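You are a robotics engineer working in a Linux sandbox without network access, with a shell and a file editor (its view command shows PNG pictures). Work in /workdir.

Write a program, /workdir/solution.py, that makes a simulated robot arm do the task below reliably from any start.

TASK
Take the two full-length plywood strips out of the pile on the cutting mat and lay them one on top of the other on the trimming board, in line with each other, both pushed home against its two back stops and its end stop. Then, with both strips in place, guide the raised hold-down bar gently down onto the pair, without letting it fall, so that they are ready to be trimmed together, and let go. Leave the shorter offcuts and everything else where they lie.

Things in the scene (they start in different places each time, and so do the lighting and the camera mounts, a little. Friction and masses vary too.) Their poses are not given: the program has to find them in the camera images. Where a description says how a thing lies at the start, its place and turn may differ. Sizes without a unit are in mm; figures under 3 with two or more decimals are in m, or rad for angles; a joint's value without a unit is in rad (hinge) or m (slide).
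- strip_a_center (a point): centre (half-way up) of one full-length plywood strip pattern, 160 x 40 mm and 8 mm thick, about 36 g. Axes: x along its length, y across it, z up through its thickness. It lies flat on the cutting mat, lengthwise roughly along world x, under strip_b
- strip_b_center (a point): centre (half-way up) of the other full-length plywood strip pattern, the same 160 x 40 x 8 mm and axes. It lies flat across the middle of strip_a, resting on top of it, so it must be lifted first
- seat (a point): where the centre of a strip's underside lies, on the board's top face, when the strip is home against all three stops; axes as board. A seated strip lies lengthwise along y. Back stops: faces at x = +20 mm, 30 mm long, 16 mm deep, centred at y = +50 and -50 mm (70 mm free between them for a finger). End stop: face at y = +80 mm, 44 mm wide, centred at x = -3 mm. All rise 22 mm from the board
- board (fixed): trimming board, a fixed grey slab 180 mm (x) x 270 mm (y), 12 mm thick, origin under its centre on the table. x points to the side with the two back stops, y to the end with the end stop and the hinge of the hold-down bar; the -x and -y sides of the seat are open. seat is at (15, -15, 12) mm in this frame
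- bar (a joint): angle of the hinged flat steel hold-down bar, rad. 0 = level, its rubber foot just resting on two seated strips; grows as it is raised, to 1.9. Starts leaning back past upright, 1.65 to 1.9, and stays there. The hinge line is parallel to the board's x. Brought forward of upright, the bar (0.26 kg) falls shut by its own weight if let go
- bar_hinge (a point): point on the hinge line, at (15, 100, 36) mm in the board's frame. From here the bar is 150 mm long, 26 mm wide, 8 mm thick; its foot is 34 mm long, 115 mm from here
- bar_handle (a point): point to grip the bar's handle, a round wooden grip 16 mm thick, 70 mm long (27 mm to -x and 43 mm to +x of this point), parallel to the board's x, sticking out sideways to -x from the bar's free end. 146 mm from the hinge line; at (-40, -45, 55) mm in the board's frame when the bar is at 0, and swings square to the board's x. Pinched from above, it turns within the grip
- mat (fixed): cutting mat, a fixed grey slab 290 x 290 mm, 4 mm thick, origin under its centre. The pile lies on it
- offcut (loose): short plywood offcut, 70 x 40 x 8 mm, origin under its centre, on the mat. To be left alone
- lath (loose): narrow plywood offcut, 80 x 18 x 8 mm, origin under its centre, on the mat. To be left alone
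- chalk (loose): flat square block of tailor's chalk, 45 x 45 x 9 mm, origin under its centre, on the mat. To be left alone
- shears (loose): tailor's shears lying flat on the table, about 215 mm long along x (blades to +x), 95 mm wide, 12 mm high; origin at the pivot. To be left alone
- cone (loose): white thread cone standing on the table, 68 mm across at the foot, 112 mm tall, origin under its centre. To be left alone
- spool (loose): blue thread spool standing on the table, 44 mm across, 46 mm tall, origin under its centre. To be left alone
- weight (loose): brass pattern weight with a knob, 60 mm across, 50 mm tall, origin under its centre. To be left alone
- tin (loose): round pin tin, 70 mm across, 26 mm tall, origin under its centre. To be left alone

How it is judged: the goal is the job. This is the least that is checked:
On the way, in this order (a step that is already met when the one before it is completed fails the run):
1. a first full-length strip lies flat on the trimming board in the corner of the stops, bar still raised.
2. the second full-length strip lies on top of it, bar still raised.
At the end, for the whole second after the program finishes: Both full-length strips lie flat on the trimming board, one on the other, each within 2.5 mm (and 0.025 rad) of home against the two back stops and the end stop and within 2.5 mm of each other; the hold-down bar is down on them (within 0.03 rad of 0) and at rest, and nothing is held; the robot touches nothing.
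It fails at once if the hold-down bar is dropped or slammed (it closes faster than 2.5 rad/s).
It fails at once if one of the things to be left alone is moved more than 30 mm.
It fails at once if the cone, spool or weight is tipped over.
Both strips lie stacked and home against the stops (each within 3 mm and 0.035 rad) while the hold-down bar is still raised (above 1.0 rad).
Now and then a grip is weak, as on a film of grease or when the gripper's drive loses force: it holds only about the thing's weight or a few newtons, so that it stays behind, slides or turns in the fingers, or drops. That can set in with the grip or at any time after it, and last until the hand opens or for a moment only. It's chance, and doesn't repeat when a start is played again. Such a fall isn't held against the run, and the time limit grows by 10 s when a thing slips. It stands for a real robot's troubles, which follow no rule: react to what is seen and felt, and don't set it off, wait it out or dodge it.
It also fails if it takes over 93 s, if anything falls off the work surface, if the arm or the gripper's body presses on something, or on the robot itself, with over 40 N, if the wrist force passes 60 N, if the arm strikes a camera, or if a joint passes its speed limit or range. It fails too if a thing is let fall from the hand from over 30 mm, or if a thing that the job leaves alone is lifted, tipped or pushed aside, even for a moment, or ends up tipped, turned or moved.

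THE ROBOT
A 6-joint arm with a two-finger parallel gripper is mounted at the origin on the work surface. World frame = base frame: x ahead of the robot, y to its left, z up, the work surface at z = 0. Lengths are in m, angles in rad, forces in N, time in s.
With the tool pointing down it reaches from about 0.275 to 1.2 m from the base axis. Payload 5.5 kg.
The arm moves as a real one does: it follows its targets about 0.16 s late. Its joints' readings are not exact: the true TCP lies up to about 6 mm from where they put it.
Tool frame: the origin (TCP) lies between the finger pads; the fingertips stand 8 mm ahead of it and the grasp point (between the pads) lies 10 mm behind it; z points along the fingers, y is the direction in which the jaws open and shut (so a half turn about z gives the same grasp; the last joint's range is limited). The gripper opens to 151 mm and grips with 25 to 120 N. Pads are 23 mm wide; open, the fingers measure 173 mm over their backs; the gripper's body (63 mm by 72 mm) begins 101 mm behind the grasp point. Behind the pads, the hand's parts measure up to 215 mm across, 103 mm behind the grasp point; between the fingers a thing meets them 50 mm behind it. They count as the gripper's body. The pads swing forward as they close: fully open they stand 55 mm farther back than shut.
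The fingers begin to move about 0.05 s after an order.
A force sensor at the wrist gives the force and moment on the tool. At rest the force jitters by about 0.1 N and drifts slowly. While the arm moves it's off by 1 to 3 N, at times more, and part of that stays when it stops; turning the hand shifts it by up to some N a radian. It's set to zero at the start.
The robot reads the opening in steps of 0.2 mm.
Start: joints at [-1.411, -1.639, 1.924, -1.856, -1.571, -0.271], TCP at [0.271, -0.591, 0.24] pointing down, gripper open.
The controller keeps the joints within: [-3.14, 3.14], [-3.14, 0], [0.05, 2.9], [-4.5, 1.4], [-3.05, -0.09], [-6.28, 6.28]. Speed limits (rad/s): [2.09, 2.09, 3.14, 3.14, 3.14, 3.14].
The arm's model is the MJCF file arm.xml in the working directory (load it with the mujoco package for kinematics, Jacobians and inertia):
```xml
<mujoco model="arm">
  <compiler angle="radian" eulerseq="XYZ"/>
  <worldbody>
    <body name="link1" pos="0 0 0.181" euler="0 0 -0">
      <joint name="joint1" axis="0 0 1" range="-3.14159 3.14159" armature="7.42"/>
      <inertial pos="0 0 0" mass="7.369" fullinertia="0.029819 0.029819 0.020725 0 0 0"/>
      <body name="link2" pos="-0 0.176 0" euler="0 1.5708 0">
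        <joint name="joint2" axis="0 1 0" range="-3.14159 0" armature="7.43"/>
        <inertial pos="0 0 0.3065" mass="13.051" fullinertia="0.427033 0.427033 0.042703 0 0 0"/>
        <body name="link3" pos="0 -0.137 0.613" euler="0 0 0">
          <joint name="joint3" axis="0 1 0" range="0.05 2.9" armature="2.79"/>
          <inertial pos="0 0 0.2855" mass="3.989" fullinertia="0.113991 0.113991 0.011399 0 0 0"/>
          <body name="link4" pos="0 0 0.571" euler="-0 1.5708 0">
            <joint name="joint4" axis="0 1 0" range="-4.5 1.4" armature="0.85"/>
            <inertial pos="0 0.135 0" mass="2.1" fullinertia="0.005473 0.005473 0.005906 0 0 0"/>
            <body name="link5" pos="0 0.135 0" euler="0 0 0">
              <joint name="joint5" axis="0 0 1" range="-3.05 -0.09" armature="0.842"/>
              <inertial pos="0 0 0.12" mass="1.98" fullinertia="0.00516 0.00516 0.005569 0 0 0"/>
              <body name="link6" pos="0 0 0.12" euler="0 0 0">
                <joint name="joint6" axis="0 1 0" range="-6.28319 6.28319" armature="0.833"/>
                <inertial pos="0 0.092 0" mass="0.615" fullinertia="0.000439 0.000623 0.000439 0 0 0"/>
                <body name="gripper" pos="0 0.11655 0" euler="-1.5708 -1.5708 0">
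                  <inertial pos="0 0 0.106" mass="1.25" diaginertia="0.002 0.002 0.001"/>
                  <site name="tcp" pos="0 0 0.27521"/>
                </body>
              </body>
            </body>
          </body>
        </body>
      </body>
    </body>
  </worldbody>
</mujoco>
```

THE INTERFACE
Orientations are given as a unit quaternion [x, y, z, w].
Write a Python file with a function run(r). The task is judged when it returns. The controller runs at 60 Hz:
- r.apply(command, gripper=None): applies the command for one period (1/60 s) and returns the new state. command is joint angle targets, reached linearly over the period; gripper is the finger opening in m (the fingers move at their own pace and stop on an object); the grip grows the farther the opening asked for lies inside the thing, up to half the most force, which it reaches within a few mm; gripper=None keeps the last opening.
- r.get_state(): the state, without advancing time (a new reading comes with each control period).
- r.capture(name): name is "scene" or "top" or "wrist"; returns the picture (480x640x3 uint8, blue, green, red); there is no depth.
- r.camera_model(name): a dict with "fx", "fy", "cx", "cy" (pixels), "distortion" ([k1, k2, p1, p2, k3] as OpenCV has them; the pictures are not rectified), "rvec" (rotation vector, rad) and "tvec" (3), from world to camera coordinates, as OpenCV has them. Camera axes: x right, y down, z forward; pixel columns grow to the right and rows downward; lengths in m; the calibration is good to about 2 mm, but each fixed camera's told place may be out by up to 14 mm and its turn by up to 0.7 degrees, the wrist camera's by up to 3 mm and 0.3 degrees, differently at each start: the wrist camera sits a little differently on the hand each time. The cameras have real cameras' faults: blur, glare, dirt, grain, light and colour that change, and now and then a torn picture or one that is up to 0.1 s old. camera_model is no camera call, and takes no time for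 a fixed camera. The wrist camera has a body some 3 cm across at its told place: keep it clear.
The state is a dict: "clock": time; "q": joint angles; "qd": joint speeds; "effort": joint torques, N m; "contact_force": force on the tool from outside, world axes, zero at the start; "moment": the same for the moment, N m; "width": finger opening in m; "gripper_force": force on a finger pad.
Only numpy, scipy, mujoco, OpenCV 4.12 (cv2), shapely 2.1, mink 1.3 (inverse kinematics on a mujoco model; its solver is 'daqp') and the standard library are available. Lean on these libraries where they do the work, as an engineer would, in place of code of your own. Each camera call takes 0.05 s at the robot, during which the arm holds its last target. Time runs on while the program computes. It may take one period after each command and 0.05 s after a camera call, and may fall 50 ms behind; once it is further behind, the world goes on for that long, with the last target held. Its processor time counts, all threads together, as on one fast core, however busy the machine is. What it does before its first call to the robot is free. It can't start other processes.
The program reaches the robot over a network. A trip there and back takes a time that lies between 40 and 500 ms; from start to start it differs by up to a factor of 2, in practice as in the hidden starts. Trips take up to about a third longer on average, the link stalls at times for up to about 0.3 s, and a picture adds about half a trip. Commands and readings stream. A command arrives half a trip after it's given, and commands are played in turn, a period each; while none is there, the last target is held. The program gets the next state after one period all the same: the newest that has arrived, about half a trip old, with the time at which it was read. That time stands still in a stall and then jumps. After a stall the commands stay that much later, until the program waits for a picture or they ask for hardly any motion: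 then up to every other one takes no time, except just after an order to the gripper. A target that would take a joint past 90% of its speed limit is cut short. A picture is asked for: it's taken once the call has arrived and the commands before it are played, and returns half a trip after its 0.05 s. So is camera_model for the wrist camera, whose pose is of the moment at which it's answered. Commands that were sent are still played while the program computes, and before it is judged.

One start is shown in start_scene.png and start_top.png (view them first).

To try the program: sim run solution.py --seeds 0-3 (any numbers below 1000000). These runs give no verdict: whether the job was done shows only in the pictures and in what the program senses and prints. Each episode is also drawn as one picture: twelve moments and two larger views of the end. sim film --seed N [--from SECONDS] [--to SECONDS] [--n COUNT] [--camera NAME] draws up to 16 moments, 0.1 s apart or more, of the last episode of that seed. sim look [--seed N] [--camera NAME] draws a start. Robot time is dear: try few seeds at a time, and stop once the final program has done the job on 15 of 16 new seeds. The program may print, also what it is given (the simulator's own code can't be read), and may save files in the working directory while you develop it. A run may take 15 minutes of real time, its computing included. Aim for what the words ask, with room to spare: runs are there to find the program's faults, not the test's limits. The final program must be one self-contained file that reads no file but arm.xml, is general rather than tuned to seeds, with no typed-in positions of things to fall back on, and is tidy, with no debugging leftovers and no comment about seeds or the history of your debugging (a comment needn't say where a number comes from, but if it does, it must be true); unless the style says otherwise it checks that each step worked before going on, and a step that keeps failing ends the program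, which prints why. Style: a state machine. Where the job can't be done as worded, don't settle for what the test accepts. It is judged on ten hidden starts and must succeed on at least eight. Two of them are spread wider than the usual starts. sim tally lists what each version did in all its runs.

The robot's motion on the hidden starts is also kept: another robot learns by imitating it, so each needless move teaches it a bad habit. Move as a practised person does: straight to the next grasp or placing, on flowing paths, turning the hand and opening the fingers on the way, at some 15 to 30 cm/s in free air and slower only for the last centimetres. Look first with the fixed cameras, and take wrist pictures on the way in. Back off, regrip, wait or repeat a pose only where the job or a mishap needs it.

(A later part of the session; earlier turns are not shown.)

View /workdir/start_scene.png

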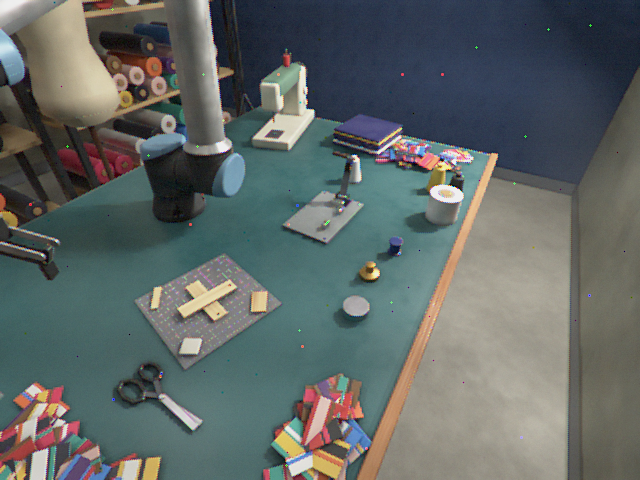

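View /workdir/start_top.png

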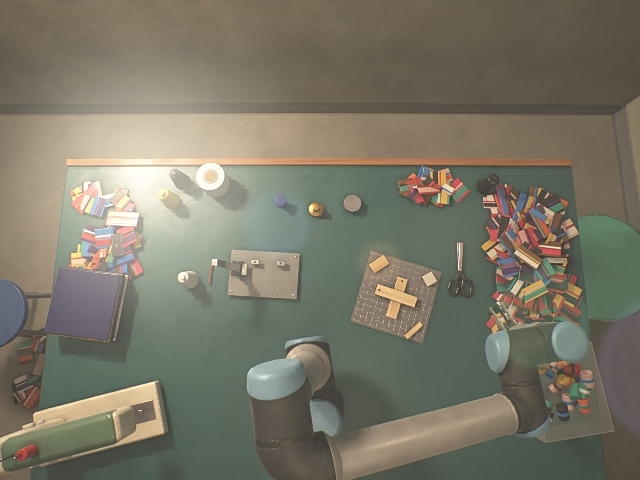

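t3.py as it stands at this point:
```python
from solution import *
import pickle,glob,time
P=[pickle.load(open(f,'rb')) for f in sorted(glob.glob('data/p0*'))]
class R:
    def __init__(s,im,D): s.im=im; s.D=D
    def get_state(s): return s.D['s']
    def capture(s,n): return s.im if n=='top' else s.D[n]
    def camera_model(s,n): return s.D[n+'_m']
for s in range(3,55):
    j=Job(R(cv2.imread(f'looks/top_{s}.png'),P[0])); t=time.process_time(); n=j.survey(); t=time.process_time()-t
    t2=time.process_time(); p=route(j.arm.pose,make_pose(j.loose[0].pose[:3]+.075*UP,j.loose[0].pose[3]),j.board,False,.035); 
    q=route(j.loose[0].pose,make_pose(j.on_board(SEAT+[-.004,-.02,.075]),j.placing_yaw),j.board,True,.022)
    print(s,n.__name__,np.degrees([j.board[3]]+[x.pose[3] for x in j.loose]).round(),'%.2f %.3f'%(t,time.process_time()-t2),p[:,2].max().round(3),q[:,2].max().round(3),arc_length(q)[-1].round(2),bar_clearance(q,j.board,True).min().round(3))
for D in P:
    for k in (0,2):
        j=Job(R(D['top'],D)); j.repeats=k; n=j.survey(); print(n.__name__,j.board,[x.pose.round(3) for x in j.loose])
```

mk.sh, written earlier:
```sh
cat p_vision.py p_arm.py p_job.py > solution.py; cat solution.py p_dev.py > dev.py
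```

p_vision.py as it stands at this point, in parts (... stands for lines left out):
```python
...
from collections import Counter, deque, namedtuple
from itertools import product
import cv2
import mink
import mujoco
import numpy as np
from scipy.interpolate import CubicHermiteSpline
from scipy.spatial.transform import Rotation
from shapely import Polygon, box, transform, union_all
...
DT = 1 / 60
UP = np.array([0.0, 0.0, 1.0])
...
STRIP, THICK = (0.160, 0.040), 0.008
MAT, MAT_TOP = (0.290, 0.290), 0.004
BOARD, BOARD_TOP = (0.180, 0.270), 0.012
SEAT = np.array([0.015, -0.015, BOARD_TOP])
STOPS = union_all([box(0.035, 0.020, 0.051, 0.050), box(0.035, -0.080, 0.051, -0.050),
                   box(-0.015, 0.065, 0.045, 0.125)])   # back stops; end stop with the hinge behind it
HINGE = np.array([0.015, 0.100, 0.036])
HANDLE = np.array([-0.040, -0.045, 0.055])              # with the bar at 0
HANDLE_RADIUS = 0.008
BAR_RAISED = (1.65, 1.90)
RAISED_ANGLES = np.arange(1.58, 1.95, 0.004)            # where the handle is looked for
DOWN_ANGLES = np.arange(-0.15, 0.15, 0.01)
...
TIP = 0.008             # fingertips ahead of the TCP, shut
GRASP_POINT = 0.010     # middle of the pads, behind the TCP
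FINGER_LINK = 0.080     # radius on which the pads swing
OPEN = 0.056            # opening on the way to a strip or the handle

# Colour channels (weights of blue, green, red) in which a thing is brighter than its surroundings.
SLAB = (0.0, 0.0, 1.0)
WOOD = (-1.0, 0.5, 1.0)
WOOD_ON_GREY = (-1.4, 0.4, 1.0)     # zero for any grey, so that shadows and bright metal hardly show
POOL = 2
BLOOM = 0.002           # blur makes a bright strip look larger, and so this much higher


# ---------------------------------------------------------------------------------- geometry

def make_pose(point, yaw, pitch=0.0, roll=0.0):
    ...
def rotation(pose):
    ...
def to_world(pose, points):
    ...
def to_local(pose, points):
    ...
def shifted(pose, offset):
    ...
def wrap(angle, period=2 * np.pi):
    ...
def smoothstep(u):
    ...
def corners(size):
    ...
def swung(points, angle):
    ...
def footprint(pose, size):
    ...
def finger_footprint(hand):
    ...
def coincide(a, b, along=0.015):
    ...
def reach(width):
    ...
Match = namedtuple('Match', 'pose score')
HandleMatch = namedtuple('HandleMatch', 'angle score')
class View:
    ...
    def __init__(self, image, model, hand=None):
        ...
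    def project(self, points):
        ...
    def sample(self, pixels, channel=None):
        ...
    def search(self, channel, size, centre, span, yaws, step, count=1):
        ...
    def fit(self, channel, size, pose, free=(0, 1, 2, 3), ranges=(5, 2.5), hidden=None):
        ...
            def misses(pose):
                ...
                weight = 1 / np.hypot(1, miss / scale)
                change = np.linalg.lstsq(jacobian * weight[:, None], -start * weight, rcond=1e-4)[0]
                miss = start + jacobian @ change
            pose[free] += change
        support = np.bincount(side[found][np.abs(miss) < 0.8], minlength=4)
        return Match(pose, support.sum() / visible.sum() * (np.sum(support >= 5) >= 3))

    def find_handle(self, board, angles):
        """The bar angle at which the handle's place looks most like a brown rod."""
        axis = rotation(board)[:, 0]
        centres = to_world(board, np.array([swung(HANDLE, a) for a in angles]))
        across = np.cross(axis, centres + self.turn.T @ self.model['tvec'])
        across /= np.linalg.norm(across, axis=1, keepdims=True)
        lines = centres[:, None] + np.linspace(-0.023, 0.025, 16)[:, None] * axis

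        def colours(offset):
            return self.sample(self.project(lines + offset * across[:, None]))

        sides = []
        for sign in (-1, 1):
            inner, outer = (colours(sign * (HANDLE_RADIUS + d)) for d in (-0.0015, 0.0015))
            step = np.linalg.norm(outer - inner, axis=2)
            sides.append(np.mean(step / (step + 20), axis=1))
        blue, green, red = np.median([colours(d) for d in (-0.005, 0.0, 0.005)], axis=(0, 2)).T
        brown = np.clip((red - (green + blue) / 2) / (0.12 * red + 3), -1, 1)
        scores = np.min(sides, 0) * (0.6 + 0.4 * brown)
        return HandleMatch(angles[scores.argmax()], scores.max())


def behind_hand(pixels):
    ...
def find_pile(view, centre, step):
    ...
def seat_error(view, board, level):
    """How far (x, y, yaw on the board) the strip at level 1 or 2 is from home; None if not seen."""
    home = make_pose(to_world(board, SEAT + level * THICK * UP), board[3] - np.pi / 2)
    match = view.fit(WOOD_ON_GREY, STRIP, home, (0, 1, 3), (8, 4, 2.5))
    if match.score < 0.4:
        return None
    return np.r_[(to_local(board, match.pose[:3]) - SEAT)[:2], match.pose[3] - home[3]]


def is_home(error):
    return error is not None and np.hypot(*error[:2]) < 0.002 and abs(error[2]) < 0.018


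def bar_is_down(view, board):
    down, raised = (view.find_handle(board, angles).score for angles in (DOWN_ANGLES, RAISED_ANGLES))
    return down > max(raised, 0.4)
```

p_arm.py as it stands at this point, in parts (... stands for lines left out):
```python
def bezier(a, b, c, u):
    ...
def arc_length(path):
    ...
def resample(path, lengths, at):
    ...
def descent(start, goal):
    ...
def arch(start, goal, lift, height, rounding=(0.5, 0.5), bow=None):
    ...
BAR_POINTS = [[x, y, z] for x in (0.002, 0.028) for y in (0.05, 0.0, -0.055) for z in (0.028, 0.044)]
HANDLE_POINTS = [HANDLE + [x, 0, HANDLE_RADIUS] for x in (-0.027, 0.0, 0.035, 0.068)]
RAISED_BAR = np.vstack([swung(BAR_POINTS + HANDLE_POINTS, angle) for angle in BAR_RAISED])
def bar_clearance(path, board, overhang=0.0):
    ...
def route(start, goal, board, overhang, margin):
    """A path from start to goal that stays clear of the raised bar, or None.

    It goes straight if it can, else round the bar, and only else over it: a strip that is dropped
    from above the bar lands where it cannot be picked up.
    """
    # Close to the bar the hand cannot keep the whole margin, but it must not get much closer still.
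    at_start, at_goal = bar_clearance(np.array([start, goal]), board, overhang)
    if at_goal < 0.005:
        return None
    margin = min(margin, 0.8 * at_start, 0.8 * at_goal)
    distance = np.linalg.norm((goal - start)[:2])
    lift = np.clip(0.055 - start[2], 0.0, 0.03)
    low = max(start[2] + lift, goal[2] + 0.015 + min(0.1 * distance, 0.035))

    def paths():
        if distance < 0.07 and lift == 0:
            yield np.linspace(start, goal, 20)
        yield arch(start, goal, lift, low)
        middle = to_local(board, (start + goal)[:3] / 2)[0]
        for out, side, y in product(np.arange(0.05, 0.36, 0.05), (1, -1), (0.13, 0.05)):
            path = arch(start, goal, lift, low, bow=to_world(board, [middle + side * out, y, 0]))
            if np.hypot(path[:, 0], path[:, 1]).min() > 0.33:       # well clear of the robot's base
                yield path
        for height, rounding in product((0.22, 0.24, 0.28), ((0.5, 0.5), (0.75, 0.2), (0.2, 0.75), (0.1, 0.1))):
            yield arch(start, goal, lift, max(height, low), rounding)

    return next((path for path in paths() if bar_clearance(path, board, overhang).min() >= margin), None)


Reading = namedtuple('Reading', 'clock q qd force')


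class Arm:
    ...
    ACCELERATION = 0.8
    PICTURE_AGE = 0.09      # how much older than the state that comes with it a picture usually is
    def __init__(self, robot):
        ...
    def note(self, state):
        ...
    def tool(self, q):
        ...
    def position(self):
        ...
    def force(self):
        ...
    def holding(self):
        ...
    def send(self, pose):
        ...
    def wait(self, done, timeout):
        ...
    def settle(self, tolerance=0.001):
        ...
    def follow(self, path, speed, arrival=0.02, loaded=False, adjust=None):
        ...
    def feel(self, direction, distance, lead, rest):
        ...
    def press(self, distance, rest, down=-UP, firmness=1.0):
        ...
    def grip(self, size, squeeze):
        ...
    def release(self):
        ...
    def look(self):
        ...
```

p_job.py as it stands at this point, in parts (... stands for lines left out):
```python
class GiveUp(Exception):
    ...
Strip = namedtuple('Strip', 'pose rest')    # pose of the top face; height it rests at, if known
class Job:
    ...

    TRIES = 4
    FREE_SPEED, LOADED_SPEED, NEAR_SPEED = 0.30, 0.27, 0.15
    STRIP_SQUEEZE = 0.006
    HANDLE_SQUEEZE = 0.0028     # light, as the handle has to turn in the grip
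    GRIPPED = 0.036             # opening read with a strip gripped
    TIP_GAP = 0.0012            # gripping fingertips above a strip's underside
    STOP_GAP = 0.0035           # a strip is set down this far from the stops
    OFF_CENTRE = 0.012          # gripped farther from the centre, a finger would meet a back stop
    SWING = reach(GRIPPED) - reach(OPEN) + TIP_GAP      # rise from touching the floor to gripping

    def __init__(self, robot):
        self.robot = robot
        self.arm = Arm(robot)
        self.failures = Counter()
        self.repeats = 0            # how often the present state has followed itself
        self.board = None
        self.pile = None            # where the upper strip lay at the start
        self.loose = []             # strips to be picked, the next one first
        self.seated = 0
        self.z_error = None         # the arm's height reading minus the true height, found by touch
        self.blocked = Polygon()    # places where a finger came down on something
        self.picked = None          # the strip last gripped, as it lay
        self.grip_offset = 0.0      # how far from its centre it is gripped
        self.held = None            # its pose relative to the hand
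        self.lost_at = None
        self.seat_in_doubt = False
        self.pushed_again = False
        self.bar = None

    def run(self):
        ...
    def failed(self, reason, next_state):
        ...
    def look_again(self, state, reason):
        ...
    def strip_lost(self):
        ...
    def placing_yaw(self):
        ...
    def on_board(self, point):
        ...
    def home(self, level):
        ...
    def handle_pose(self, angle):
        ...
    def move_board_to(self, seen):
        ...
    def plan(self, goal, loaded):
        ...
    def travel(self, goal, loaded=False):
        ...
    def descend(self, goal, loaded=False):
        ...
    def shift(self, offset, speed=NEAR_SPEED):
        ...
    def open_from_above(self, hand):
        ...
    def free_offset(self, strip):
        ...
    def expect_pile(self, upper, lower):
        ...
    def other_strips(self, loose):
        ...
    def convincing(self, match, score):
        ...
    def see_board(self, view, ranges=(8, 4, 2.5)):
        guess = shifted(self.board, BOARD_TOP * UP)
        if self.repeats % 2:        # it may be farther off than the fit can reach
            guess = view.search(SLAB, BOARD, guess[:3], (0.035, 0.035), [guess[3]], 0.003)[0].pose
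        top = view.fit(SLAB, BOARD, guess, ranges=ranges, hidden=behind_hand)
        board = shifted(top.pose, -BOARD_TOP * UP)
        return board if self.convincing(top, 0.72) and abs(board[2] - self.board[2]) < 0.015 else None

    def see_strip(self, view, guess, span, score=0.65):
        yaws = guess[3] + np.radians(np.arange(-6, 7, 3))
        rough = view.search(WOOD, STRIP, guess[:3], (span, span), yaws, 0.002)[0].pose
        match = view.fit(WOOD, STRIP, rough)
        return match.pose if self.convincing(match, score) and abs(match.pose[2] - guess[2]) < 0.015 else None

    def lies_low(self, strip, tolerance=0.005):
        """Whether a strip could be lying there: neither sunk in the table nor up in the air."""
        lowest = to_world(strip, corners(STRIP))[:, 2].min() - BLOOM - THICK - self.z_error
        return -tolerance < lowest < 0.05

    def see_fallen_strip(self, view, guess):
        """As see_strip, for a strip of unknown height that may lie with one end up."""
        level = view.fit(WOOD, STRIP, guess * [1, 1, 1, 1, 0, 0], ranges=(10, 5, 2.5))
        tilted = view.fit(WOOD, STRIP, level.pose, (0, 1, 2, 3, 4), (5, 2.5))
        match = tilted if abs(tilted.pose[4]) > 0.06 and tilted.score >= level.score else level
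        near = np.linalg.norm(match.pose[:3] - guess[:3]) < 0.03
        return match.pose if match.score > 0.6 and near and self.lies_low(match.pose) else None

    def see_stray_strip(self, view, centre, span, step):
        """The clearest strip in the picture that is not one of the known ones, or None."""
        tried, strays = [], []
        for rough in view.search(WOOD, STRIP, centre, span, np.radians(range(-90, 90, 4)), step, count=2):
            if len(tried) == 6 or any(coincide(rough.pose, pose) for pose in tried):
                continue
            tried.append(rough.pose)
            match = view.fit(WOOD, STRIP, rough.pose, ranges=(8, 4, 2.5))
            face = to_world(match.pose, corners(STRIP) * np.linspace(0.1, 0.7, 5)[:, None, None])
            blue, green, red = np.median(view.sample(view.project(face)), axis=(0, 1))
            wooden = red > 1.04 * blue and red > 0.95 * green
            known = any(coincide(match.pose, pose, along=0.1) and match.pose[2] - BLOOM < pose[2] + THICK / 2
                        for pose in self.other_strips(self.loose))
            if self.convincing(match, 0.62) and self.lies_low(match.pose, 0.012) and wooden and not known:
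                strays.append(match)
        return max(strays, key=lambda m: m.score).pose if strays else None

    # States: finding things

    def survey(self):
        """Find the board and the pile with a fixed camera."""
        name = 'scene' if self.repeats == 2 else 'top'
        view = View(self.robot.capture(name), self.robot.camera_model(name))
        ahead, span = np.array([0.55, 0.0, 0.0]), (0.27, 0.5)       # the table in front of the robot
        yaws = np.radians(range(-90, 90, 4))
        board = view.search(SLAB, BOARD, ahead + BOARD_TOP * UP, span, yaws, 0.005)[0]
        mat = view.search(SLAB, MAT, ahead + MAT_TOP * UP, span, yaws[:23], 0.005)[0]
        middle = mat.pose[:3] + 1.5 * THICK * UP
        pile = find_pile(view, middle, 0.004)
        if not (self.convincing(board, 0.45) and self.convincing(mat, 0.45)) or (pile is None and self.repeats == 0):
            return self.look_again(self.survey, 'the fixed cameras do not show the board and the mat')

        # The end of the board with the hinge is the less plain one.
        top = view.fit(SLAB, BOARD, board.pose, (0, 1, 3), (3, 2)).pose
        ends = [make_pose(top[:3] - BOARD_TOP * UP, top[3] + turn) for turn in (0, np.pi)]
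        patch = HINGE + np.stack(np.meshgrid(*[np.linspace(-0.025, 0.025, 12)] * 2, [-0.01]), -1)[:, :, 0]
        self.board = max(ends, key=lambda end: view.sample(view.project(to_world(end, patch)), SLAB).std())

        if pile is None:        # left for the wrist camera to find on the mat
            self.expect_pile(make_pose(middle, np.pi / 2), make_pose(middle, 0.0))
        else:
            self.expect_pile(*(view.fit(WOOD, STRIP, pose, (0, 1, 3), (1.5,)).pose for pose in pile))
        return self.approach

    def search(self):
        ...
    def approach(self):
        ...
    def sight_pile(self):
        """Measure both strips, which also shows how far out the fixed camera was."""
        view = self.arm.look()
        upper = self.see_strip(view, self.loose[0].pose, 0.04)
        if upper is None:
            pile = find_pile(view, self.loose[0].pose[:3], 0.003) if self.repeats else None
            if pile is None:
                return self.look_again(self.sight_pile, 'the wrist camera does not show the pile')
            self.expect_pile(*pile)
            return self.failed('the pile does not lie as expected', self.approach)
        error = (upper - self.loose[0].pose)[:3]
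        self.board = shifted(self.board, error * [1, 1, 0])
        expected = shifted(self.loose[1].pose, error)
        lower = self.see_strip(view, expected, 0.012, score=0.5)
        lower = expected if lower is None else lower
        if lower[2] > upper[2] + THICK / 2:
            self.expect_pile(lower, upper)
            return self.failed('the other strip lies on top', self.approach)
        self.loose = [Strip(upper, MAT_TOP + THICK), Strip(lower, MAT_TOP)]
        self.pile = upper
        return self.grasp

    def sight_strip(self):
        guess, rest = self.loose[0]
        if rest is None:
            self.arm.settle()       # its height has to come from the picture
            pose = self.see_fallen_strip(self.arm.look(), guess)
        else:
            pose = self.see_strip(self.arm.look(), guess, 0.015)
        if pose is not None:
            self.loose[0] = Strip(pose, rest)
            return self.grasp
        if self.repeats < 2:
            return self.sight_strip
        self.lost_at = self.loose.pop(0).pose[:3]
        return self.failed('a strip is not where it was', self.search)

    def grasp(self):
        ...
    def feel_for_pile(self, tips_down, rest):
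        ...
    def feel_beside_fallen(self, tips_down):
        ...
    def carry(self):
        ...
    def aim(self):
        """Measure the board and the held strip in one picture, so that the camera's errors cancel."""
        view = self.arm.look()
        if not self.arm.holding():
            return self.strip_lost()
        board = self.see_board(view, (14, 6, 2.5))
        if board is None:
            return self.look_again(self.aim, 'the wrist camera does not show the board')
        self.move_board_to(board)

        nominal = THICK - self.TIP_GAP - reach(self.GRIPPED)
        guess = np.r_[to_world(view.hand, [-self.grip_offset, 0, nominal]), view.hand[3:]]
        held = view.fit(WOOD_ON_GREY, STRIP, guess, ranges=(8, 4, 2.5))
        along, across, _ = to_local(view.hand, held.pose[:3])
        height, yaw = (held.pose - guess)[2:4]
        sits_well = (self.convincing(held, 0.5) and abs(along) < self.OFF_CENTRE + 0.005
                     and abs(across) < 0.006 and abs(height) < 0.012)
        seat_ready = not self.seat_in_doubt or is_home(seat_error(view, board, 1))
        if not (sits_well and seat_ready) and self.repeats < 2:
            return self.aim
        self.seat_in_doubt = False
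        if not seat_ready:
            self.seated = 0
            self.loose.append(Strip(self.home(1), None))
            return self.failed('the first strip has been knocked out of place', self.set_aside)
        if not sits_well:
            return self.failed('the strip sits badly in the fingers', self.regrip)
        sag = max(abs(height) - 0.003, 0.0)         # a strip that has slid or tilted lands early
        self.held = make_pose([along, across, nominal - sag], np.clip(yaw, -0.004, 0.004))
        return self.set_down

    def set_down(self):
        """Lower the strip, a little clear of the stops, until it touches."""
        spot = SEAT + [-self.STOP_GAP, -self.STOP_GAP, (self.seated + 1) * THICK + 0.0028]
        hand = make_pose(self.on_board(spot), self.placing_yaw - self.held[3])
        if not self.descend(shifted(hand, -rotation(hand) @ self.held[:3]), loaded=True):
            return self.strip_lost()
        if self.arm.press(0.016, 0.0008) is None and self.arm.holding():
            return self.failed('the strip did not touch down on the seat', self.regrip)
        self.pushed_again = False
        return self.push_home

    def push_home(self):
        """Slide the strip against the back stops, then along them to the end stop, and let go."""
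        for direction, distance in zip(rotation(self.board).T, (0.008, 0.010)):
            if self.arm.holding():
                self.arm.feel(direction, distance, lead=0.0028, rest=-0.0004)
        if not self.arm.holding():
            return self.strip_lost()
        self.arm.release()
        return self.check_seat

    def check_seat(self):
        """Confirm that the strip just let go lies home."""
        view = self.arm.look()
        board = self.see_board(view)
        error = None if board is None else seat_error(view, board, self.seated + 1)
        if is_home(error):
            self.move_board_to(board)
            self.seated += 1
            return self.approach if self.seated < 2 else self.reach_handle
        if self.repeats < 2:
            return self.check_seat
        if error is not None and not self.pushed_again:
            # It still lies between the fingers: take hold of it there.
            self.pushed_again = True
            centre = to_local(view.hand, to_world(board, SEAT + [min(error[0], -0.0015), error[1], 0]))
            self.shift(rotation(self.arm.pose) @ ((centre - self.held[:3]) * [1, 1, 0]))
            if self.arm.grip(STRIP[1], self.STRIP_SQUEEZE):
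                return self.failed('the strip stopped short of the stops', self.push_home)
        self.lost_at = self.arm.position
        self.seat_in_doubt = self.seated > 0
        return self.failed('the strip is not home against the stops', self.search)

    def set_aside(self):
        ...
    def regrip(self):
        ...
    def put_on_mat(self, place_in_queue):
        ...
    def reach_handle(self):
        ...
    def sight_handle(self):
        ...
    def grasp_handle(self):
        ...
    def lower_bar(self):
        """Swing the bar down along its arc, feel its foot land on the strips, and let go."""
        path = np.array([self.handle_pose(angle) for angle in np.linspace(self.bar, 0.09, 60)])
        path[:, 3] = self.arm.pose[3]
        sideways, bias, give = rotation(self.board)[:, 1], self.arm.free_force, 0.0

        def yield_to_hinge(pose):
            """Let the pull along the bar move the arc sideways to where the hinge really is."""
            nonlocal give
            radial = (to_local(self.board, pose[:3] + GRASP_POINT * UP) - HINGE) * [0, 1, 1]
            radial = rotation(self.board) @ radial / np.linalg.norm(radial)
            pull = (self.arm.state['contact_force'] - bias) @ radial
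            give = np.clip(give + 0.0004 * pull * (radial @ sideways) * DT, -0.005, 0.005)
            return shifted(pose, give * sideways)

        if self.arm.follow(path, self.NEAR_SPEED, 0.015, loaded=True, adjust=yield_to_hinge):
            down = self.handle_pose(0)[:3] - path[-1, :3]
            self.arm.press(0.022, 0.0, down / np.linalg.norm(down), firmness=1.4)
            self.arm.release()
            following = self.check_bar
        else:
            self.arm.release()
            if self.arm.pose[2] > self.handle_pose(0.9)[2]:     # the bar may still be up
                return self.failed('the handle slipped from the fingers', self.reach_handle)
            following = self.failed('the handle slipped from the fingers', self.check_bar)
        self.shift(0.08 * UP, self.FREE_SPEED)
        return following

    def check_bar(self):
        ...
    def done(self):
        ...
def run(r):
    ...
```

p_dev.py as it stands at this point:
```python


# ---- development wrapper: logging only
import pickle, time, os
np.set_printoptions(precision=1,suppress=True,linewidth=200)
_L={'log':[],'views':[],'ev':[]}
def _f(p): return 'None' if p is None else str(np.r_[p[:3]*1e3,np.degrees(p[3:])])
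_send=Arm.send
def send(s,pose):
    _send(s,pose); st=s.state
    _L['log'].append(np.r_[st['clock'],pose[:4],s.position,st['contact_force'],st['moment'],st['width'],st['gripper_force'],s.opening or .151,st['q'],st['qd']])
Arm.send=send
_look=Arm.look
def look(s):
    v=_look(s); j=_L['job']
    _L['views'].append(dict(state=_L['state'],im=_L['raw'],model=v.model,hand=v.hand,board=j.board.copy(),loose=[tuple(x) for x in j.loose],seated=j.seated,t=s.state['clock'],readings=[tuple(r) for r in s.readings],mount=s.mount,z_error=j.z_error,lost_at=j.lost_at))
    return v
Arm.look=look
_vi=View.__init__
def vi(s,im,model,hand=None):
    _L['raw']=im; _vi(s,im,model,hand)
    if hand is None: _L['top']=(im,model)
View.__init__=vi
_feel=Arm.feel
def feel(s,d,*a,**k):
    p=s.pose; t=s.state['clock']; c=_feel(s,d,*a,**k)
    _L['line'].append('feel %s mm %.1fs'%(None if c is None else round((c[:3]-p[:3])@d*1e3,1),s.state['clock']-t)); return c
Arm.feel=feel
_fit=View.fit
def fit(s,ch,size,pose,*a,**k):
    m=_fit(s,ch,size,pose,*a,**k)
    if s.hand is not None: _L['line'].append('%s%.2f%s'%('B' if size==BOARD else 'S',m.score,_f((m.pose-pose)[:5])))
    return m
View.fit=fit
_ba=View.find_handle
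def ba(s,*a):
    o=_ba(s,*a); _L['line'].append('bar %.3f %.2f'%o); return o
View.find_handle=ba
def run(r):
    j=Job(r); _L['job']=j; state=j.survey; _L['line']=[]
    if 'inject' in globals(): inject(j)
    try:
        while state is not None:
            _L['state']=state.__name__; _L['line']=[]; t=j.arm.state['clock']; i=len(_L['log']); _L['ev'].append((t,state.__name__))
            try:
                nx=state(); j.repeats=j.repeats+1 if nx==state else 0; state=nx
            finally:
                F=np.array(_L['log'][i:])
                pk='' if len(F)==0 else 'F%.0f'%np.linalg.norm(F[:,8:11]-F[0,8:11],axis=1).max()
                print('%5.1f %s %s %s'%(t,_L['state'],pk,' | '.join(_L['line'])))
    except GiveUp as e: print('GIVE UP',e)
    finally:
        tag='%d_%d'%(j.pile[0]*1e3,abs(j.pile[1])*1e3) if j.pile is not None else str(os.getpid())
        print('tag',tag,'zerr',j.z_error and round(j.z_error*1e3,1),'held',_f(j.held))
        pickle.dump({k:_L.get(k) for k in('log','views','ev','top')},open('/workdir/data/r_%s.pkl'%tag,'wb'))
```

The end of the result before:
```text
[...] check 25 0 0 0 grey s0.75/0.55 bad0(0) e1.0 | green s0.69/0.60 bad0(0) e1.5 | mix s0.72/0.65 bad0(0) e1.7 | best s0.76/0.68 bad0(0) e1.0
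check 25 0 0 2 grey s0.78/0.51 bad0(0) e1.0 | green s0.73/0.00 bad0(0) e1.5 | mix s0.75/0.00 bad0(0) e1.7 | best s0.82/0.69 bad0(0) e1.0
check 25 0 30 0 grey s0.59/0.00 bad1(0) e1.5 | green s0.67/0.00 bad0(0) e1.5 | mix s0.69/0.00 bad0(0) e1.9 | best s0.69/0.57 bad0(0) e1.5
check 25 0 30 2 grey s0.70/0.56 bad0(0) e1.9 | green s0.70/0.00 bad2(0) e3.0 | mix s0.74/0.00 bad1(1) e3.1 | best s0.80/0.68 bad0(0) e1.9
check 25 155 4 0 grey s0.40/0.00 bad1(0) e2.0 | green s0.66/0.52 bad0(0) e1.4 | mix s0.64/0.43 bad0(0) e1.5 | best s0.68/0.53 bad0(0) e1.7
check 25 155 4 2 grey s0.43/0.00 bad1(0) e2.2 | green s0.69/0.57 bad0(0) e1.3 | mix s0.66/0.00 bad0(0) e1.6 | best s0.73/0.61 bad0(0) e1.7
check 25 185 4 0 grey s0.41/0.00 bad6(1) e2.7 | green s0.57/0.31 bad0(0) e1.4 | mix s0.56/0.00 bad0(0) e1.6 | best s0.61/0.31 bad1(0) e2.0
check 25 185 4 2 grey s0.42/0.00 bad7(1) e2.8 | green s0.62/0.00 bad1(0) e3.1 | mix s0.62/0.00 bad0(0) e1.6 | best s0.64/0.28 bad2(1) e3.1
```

```bash
cd /workdir; python - <<'E'
def sub(s,a,b):
    assert s.count(a)==1,(s.count(a),a)
    return s.replace(a,b)
s=open('p_vision.py').read()
s=sub(s,"POOL = 2\n",""); s=sub(s,"<= POOL)","<= 2)")
s=sub(s,"WOOD = (-1.0, 0.5, 1.0)\n","WOOD = (-0.4, 1.0, 0.4)             # mostly brightness, which survives overexposure\n")
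s=sub(s,"    def find_handle(",'''    def fit_strip(self, pose, free=(0, 1, 2, 3), ranges=(8, 4, 2.5)):
        """Fit a strip in whichever channel shows it better."""
        return max((self.fit(channel, STRIP, pose, free, ranges) for channel in (WOOD_ON_GREY, WOOD)),
                   key=lambda match: match.score)

    def face_colours(self, strip):
        face = to_world(strip, corners(STRIP) * np.linspace(0.1, 0.8, 8)[:, None, None])
        return self.sample(self.project(face)).reshape(-1, 3)

    def washed_out(self, strip):
        """Whether a strip's place is so overexposed that its edges may not show."""
        return np.mean(self.face_colours(strip)[:, 1] > 245) > 0.25

    def find_handle(''')
s=sub(s,'''level 1 or 2 is from home; None if not seen."""''','''level 1 or 2 is from home; None if not seen."""''')
s=sub(s,'''    match = view.fit(WOOD_ON_GREY, STRIP, home, (0, 1, 3), (8, 4, 2.5))
    if match.score < 0.4:''','''    match = view.fit_strip(home, (0, 1, 3))
    if match.score < (0.65 if view.washed_out(home) else 0.45):''')
open('p_vision.py','w').write(s)

s=open('p_arm.py').read()
s=sub(s,"""    return next((path for path in paths() if bar_clearance(path, board, overhang).min() >= margin), None)
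""","""    best, widest = None, min(margin, 0.005)
    for path in paths():
        clearance = bar_clearance(path, board, overhang).min()
        if clearance >= margin:
            return path
        if clearance > widest + 0.001:
            best, widest = path, clearance
    return best
""")
s=sub(s,"0.8 * at_start, 0.8 * at_goal","0.7 * at_start, 0.7 * at_goal")
open('p_arm.py','w').write(s)

s=open('p_job.py').read()
s=sub(s,"    STOP_GAP = 0.0035           # a strip is set down this far from the stops\n","")
s=sub(s,"        self.pile = None  ","        self.mat = None             # as the fixed camera saw it, if it also saw the pile\n        self.pile = None  ")
s=sub(s,"        self.lost_at = None\n","        self.gap = None             # how far from the stops it is set down\n        self.felt_stops = False\n        self.lost_at = None\n")
s=sub(s,"score=0.65):","score=0.62):")
s=sub(s,"""        match = view.fit(WOOD, STRIP, rough)
        return match.pose if self.convincing(match, score) and abs(match.pose[2] - guess[2]) < 0.015 else None
""",'''        match = view.fit_strip(rough, ranges=(4, 2.5))
        return match.pose if match.score > score and abs(match.pose[2] - guess[2]) < 0.015 else None

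    def see_pile_by_mat(self, view):
        """Where the fixed camera's strips lie, going by the mat's outline in a wrist picture."""
        rough = view.search(SLAB, MAT, self.mat[:3], (0.04, 0.04), [self.mat[3]], 0.003)[0].pose
        mat = view.fit(SLAB, MAT, rough, ranges=(8, 4, 2.5), hidden=behind_hand)
        if not self.convincing(mat, 0.6) or abs(mat.pose[2] - MAT_TOP) > 0.015:
            return None, None
        return [make_pose(to_world(mat.pose, to_local(self.mat, strip.pose[:3])) + BLOOM * UP,
                          strip.pose[3] + mat.pose[3] - self.mat[3]) for strip in self.loose]
''')
s=sub(s,"view.fit(WOOD, STRIP, guess * [1, 1, 1, 1, 0, 0], ranges=(10, 5, 2.5))","view.fit_strip(guess * [1, 1, 1, 1, 0, 0])")
s=sub(s,"view.fit(WOOD, STRIP, level.pose, (0, 1, 2, 3, 4), (5, 2.5))","view.fit_strip(level.pose, (0, 1, 2, 3, 4), (5, 2.5))")
a=s.index("            match = view.fit(WOOD, STRIP, rough.pose, ranges"); b=s.index("    # States: finding things")
s=s[:a]+'''            match = view.fit_strip(rough.pose)
            blue, green, red = np.median(view.face_colours(match.pose), axis=0)
            wooden = (red > 1.04 * blue and red > 0.95 * green) or view.washed_out(match.pose)
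            beneath = [pose for pose in self.other_strips(self.loose) if coincide(match.pose, pose, along=0.1)]
            new = all(match.pose[2] - BLOOM > pose[2] + THICK / 2 for pose in beneath)
            if self.convincing(match, 0.62) and self.lies_low(match.pose, 0.012) and wooden and new:
                strays.append(Match(match.pose, match.score - len(beneath)))
        return max(strays, key=lambda m: m.score).pose if strays else None

'''+s[b:]
s=sub(s,"""        else:
            self.expect_pile(*(view.fit(WOOD, STRIP, pose, (0, 1, 3), (1.5,)).pose for pose in pile))
""","""        else:
            self.mat = view.fit(SLAB, MAT, mat.pose, (0, 1, 3), (3, 2)).pose
            self.expect_pile(*(view.fit_strip(pose, (0, 1, 3), (1.5,)).pose for pose in pile))
""")
a=s.index("        upper = self.see_strip(view, self.loose[0].pose, 0.04)"); b=s.index("        self.loose = [Strip(upper, MAT_TOP + THICK), Strip(lower")
s=s[:a]+'''        guesses = [strip.pose for strip in self.loose]
        upper, lower = self.see_strip(view, guesses[0], 0.04), None
        if upper is None and self.mat is not None and (self.repeats or view.washed_out(guesses[0])):
            upper, lower = self.see_pile_by_mat(view)
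        if upper is None:
            pile = find_pile(view, guesses[0][:3], 0.003) if self.repeats else None
            if pile is None:
                return self.look_again(self.sight_pile, 'the wrist camera does not show the pile')
            self.expect_pile(*pile)
            return self.failed('the pile does not lie as expected', self.approach)
        error = (upper - guesses[0])[:3]
        self.board = shifted(self.board, error * [1, 1, 0])
        if lower is None:
            lower = self.see_strip(view, shifted(guesses[1], error), 0.012, score=0.55)
        if lower is None:
            lower = shifted(guesses[1], error)
        if lower[2] > upper[2] + THICK / 2 and not view.washed_out(lower):
            self.expect_pile(lower, upper)
            return self.failed('the other strip lies on top', self.approach)
'''+s[b:]
s=sub(s,"""            pose = self.see_strip(self.arm.look(), guess, 0.015)
""","""            view = self.arm.look()
            pose = self.see_strip(view, guess, 0.015)
            if pose is None and view.washed_out(guess):
                pose = guess        # as measured with the pile
""")
a=s.index("        held = view.fit(WOOD_ON_GREY"); b=s.index("        if not (sits_well and seat_ready)")
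s=s[:a]+'''        held, self.gap = view.fit_strip(guess), 0.0035
        if held.score < 0.62 and view.washed_out(guess):
            held, self.gap = Match(guess, 1.0), 0.007       # trust the grasp, and leave more to touch
        along, across, _ = to_local(view.hand, held.pose[:3])
        height, yaw = (held.pose - guess)[2:4]
        sits_well = (self.convincing(held, 0.55) and abs(along) < self.OFF_CENTRE + 0.005
                     and abs(across) < 0.006 and abs(height) < 0.012)
        seat_ready = not self.seat_in_doubt or self.looks_home(view, board, 1, benefit_of_doubt=True)
'''+s[b:]
s=sub(s,'''    def lies_low(''','''    def looks_home(self, view, board, level, benefit_of_doubt):
        """Whether a strip is seen to be home; benefit_of_doubt decides if glare hides it."""
        error = seat_error(view, board, level)
        if error is None:
            return benefit_of_doubt and view.washed_out(self.home(level))
        return np.hypot(*error[:2]) < 0.002 and abs(error[2]) < 0.018

    def lies_low(''')
s=sub(s,"[-self.STOP_GAP, -self.STOP_GAP,","[-self.gap, -self.gap,")
s=sub(s,"""        for direction, distance in zip(rotation(self.board).T, (0.008, 0.010)):
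            if self.arm.holding():
                self.arm.feel(direction, distance, lead=0.0028, rest=-0.0004)
""","""        contacts = [self.arm.feel(direction, 2 * self.gap + 0.002, lead=0.0028, rest=-0.0004)
                    for direction in rotation(self.board).T[:2] if self.arm.holding()]
        self.felt_stops = all(contact is not None for contact in contacts)
""")
s=sub(s,"""        error = None if board is None else seat_error(view, board, self.seated + 1)
        if is_home(error):
""","""        if board is not None and self.looks_home(view, board, self.seated + 1, self.felt_stops):
""")
s=sub(s,"""        if error is not None and not self.pushed_again:
""","""        error = None if board is None else seat_error(view, board, self.seated + 1)
        if error is not None and not self.pushed_again:
""")
s=sub(s,"""        sideways, bias, give = rotation(self.board)[:, 1], self.arm.free_force, 0.0
""","""        sideways, bias = rotation(self.board)[:, 1], self.arm.free_force
        give, weakened, near_end = 0.0, False, self.handle_pose(0.18)[2]
""")
s=sub(s,'''            nonlocal give
''','''            nonlocal give, weakened
            weakened = weakened or self.arm.state['gripper_force'] < 10
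            if weakened and pose[2] < near_end:     # the handle may have slid down the pads: feel from here
                return self.arm.pose.copy()
''')
s=sub(s,"""            down = self.handle_pose(0)[:3] - path[-1, :3]
            self.arm.press(0.022, 0.0, down / np.linalg.norm(down), firmness=1.4)
""","""            down = self.handle_pose(0)[:3] + give * sideways - self.arm.pose[:3]
            distance = np.linalg.norm(down)
            self.arm.press(distance + 0.008, 0.0, down / distance, firmness=1.4)
""")
open('p_job.py','w').write(s)
s=open('p_vision.py').read()
a=s.index("def is_home("); b=s.index("def bar_is_down")
s=s[:a]+s[b:]
open('p_vision.py','w').write(s)
s=open('p_dev.py').read()
s=s.replace("'B' if size==BOARD else 'S'","'B' if size==BOARD else 'M' if size==MAT else 'S' if ch==WOOD else 'g'")
open('p_dev.py','w').write(s)
E
. ./mk.sh; python t3.py | cut -c1-38 | paste - - - - ; (sim run dev.py --seeds 23 > a.log &  sim run dev.py --seeds 63 > b.log & sim run dev.py --seeds 71 > c.log & sim run dev.py --seeds 45 > d.log ; wait); cat a.log b.log c.log d.log | cut -c1-260
```

```text
seed 23: ran (30.22 s, 0.15 s of it while the program computed)
  peaks (forces smoothed over 0.04 s; joint_speed as a share of its limit): {'wrist_N': 19.97, 'joint_speed': 0.45}
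  printed:
      0.0 survey  
      0.0 approach F4 
      2.6 sight_pile  g0.50[ 0.8 -2.8  7.1  0.4  0. ] | S0.83[ 0.2 -1.5  2.9  0.6  0. ] | g0.56[ 0.2 -1.1  2.   0.1  0. ] | S0.85[ 1.3  1.4 -1.9  0.3  0. ]
      2.7 grasp F17 feel 9.9 mm 2.2s
      6.3 carry F13 
      8.2 aim  B1.00[-4.  -1.8  2.3  0.2  0. ] | g0.66[ 0.2 -1.   5.6 -0.3  0. ] | S0.59[ 0.2 -0.2  3.3  0.3  0. ]
      8.6 set_down F8 feel 4.8 mm 1.2s
     10.5 push_home F17 feel 4.5 mm 0.5s | feel 1.6 mm 0.3s
     11.5 check_seat  B1.00[-0.5 -0.5  1.1  0.1  0. ] | g0.61[ 1.6 -1.1  0.   0.1  0. ] | S0.69[ 0.3 -0.2  0.   0.3  0. ]
     11.6 approach F10 
     13.9 sight_strip  g0.55[-1.5  0.1  3.6  1.3  0. ] | S1.00[-0.7 -0.5  0.   0.1  0. ]
     14.3 grasp F19 
     15.5 carry F29 
     17.9 aim  B1.00[ 0.4 -0.2  2.4 -0.1  0. ] | g0.61[ 0.4 -0.6  3.9 -0.6  0. ] | S0.67[0.5 0.  1.8 0.4 0. ]
     18.0 set_down F14 feel 1.9 mm 0.7s
     19.5 push_home F20 feel 4.5 mm 0.5s | feel 3.3 mm 0.4s
     20.6 check_seat  B1.00[-0.3  0.4  0.9  0.   0. ] | g0.48[ 0.2 -1.1  0.   0.2  0. ] | S0.76[ 0.1 -0.6  0.   0.3  0. ]
     20.7 reach_handle F10 
     22.8 sight_handle  B0.96[ 1.2 -1.9  4.5  0.   0. ] | bar 1.824 0.79
     23.0 grasp_handle F8 
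     24.3 lower_bar F14 feel 5.5 mm 1.6s
     28.8 check_bar  B0.89[ 0.5  2.1 -0.9  0.   0. ] | bar -0.020 0.83 | bar 1.644 0.04
    28.9 s: both strips are home and the bar is down on them
     28.9 done  
    tag 427_162 zerr -3.4 held [-0.1  0.5  0.9  0.2  0.   0. ]
seed 23 drawn, picture: /workdir/pics/film_26_23.png
1 run
seed 63: ran (32.05 s, 0.12 s of it while the program computed)
  peaks (forces smoothed over 0.04 s; joint_speed as a share of its limit): {'wrist_N': 30.5, 'joint_speed': 0.55}
  printed:
      0.0 survey  
      0.0 approach F2 
      3.5 sight_pile  g0.89[ 2.4 -1.5  1.1  0.3  0. ] | S0.81[ 0.7  0.3 -1.9 -0.1  0. ] | g0.59[-4.  -3.   8.1 -0.2  0. ] | S0.80[ 1.3  1.  -4.9 -0.3  0. ]
      3.6 grasp F22 feel 8.3 mm 1.7s
      6.8 carry F19 
      9.6 aim  B1.00[ 0.5  6.5 -1.  -0.4  0. ] | g0.68[1.9 2.3 0.5 0.  0. ] | S0.70[ 1.9  3.1 -1.6  0.5  0. ]
      9.7 set_down F9 feel 2.2 mm 0.7s
     11.2 push_home F20 feel 3.8 mm 0.5s | feel 4.2 mm 0.5s
     12.4 check_seat  B1.00[-0.1  0.5 -1.7 -0.2  0. ] | g0.00[ 0.5 -0.9  0.   0.   0. ] | S0.64[-0.1 -0.3  0.   0.1  0. ]
     12.6 approach F4 
     15.4 sight_strip  g1.00[-1.5 -0.4  3.8  0.1  0. ] | S1.00[-0.4 -0.8 -0.1  0.1  0. ]
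     15.6 grasp F17 
     16.8 carry F22 
     20.0 aim  B1.00[ 0.4 -0.4 -0.9 -0.1  0. ] | g0.70[ 1.9  1.6  0.3 -0.   0. ] | S0.76[ 1.8  2.5 -1.8  0.1  0. ]
     20.1 set_down F14 feel 1.9 mm 0.6s
     21.5 push_home F24 feel 3.6 mm 0.5s | feel 3.8 mm 0.5s
     22.7 check_seat  B0.99[-0.5  0.7 -1.8  0.2  0. ] | g0.57[-0.1 -1.1  0.   0.4  0. ] | S0.69[-0.1 -0.5  0.   0.2  0. ]
     22.8 reach_handle F4 
     24.9 sight_handle  B0.95[ 0.   2.1 -0.8  0.1  0. ] | bar 1.664 0.74
     25.0 grasp_handle F11 
     26.3 lower_bar F24 feel 9.7 mm 1.4s
     30.6 check_bar  B1.00[ 0.6  3.2 -2.3 -0.1  0. ] | bar -0.130 0.62 | bar 1.936 0.15
    30.7 s: both strips are home and the bar is down on them
     30.7 done  
    tag 569_87 zerr -3.7 held [-2.5  1.8  0.9  0.1  0.   0. ]
seed 63 drawn, picture: /workdir/pics/film_28_63.png
1 run
seed 71: ran (29.27 s, 0.11 s of it while the program computed)
  peaks (forces smoothed over 0.04 s; joint_speed as a share of its limit): {'wrist_N': 23.29, 'joint_speed': 0.44}
  printed:
      0.0 survey  
      0.0 approach F3 
      2.6 sight_pile  g0.52[-3.6 -1.7 34.3  0.   0. ] | S0.85[-1.   1.1 -0.4  0.1  0. ] | g0.57[ 0.9 -1.1  1.4  0.1  0. ] | S0.81[ 0.9  1.1 -1.9  0.3  0. ]
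      2.8 grasp F18 feel 6.6 mm 1.6s
      5.8 carry F18 
      7.8 aim  B1.00[-2.6 -3.2  1.4  0.1  0. ] | g0.56[-1.  -0.2  2.2 -0.2  0. ] | S0.64[-0.3  0.3  0.1 -0.1  0. ]
      7.9 set_down F9 feel 2.0 mm 0.8s
      9.5 push_home F19 feel 3.6 mm 0.5s | feel 3.7 mm 0.5s
     10.6 check_seat  B1.00[-0.4  0.4 -1.1  0.2  0. ] | g0.00[-0.7 -0.8  0.  -0.   0. ] | S0.59[ 0.1 -0.3  0.   0.   0. ]
     10.8 approach F5 
     13.0 sight_strip  g0.94[-1.7  0.1  2.8 -0.1  0. ] | S1.00[-0.5  0.2 -1.   0.2  0. ]
     13.1 grasp F18 
     14.4 carry F23 
     16.7 aim  B1.00[-0.1 -0.3 -1.1  0.2  0. ] | g0.67[-0.2 -0.1 -0.3 -0.3  0. ] | S0.57[ 0.2  0.5 -1.9 -0.2  0. ]
     16.8 set_down F9 feel 1.9 mm 0.8s
     18.4 push_home F20 feel 3.6 mm 0.5s | feel 3.7 mm 0.5s
     19.5 check_seat  B1.00[ 0.1  0.4 -1.2 -0.2  0. ] | g0.00[-0.4 -1.1  0.   0.3  0. ] | S0.74[-0.3 -1.   0.   0.1  0. ]
     19.6 reach_handle F6 
     21.7 sight_handle  B0.97[ 2.1 -2.3  1.7 -0.1  0. ] | bar 1.900 0.81
     21.8 grasp_handle F9 
     23.2 lower_bar F19 feel 6.0 mm 1.6s
     27.8 check_bar  B1.00[ 0.   2.  -2.3  0.   0. ] | bar -0.040 0.79 | bar 1.700 0.04
    27.9 s: both strips are home and the bar is down on them
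     27.9 done  
    tag 457_150 zerr -3.5 held [ 0.1 -0.2  0.9 -0.2  0.   0. ]
seed 71 drawn, picture: /workdir/pics/film_29_71.png
1 run
seed 45: ran (28.82 s, 0.14 s of it while the program computed)
  peaks (forces smoothed over 0.04 s; joint_speed as a share of its limit): {'wrist_N': 28.39, 'joint_speed': 0.45}
  printed:
      0.0 survey  
      0.0 approach F3 
      2.7 sight_pile  g0.89[ 0.4  1.7 -1.1 -0.4  0. ] | S0.89[ 0.1  2.8 -4.2 -0.5  0. ] | g0.81[ 1.3 -1.1 -0.6 -0.7  0. ] | S0.81[ 0.9  0.5 -3.8 -0.7  0. ]
      3.0 grasp F23 feel 6.2 mm 1.2s
      5.6 carry F19 
      7.9 aim  B1.00[ 1.2 -3.  -1.6 -0.6  0. ] | g0.83[ 0.1  1.  -0.9 -0.2  0. ] | S0.75[ 0.   1.7 -2.8 -0.1  0. ]
      8.0 set_down F12 feel 2.1 mm 0.6s
      9.4 push_home F19 feel 4.1 mm 0.5s | feel 3.6 mm 0.5s
     10.6 check_seat  B0.92[-0.1  0.4 -2.1  0.1  0. ] | g0.77[ 0.5 -1.1  0.   0.1  0. ] | S0.84[ 0.1 -0.6  0.   0.3  0. ]
     10.7 approach F5 
     13.2 sight_strip  g1.00[ 0.1 -0.  -0.3  0.3  0. ] | S1.00[ 0.8  0.2 -2.6  0.3  0. ]
     13.3 grasp F17 
     14.5 carry F22 
     17.2 aim  B1.00[-0.1 -0.3 -1.5  0.1  0. ] | g0.86[ 0.1  1.7 -2.2 -0.1  0. ] | S0.75[ 0.1  2.4 -3.7 -0.2  0. ]
     17.3 set_down F11 feel 1.9 mm 0.6s
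     18.6 push_home F22 feel 4.3 mm 0.5s | feel 3.6 mm 0.4s
     19.8 check_seat  B0.98[ 0.1  0.  -2.1 -0.1  0. ] | g0.84[ 0.3 -0.5  0.   0.3  0. ] | S0.77[ 0.3 -0.1  0.   0.1  0. ]
     19.9 reach_handle F5 
     22.0 sight_handle  B0.94[ 0.2 -2.5 -0.4  0.2  0. ] | bar 1.660 0.74
     22.1 grasp_handle F10 
     23.4 lower_bar F25 feel 7.1 mm 1.2s
     27.4 check_bar  B0.96[-0.1  2.2 -3.4 -0.   0. ] | bar -0.030 0.63 | bar 1.948 0.02
    27.5 s: both strips are home and the bar is down on them
     27.5 done  
    tag 593_222 zerr -3.8 held [-1.7  0.2  0.9 -0.1  0.   0. ]
seed 45 drawn, picture: /workdir/pics/film_27_45.png
1 run
Traceback (most recent call last):
  File "/workdir/t3.py", line 13, in <module>
    print(s,n.__name__,np.degrees([j.board[3]]+[x.pose[3] for x in j.loose]).round(),'%.2f %.3f'%(t,time.process_time()-t2),p[:,2].max().round(3),q[:,2].max().round(3),arc_length(q)[-1].round(2),bar_clearance(q,j.board,True).min().round(3))
                                                                                                                                                  ~^^^^^
TypeError: 'NoneType' object is not subscriptable
```

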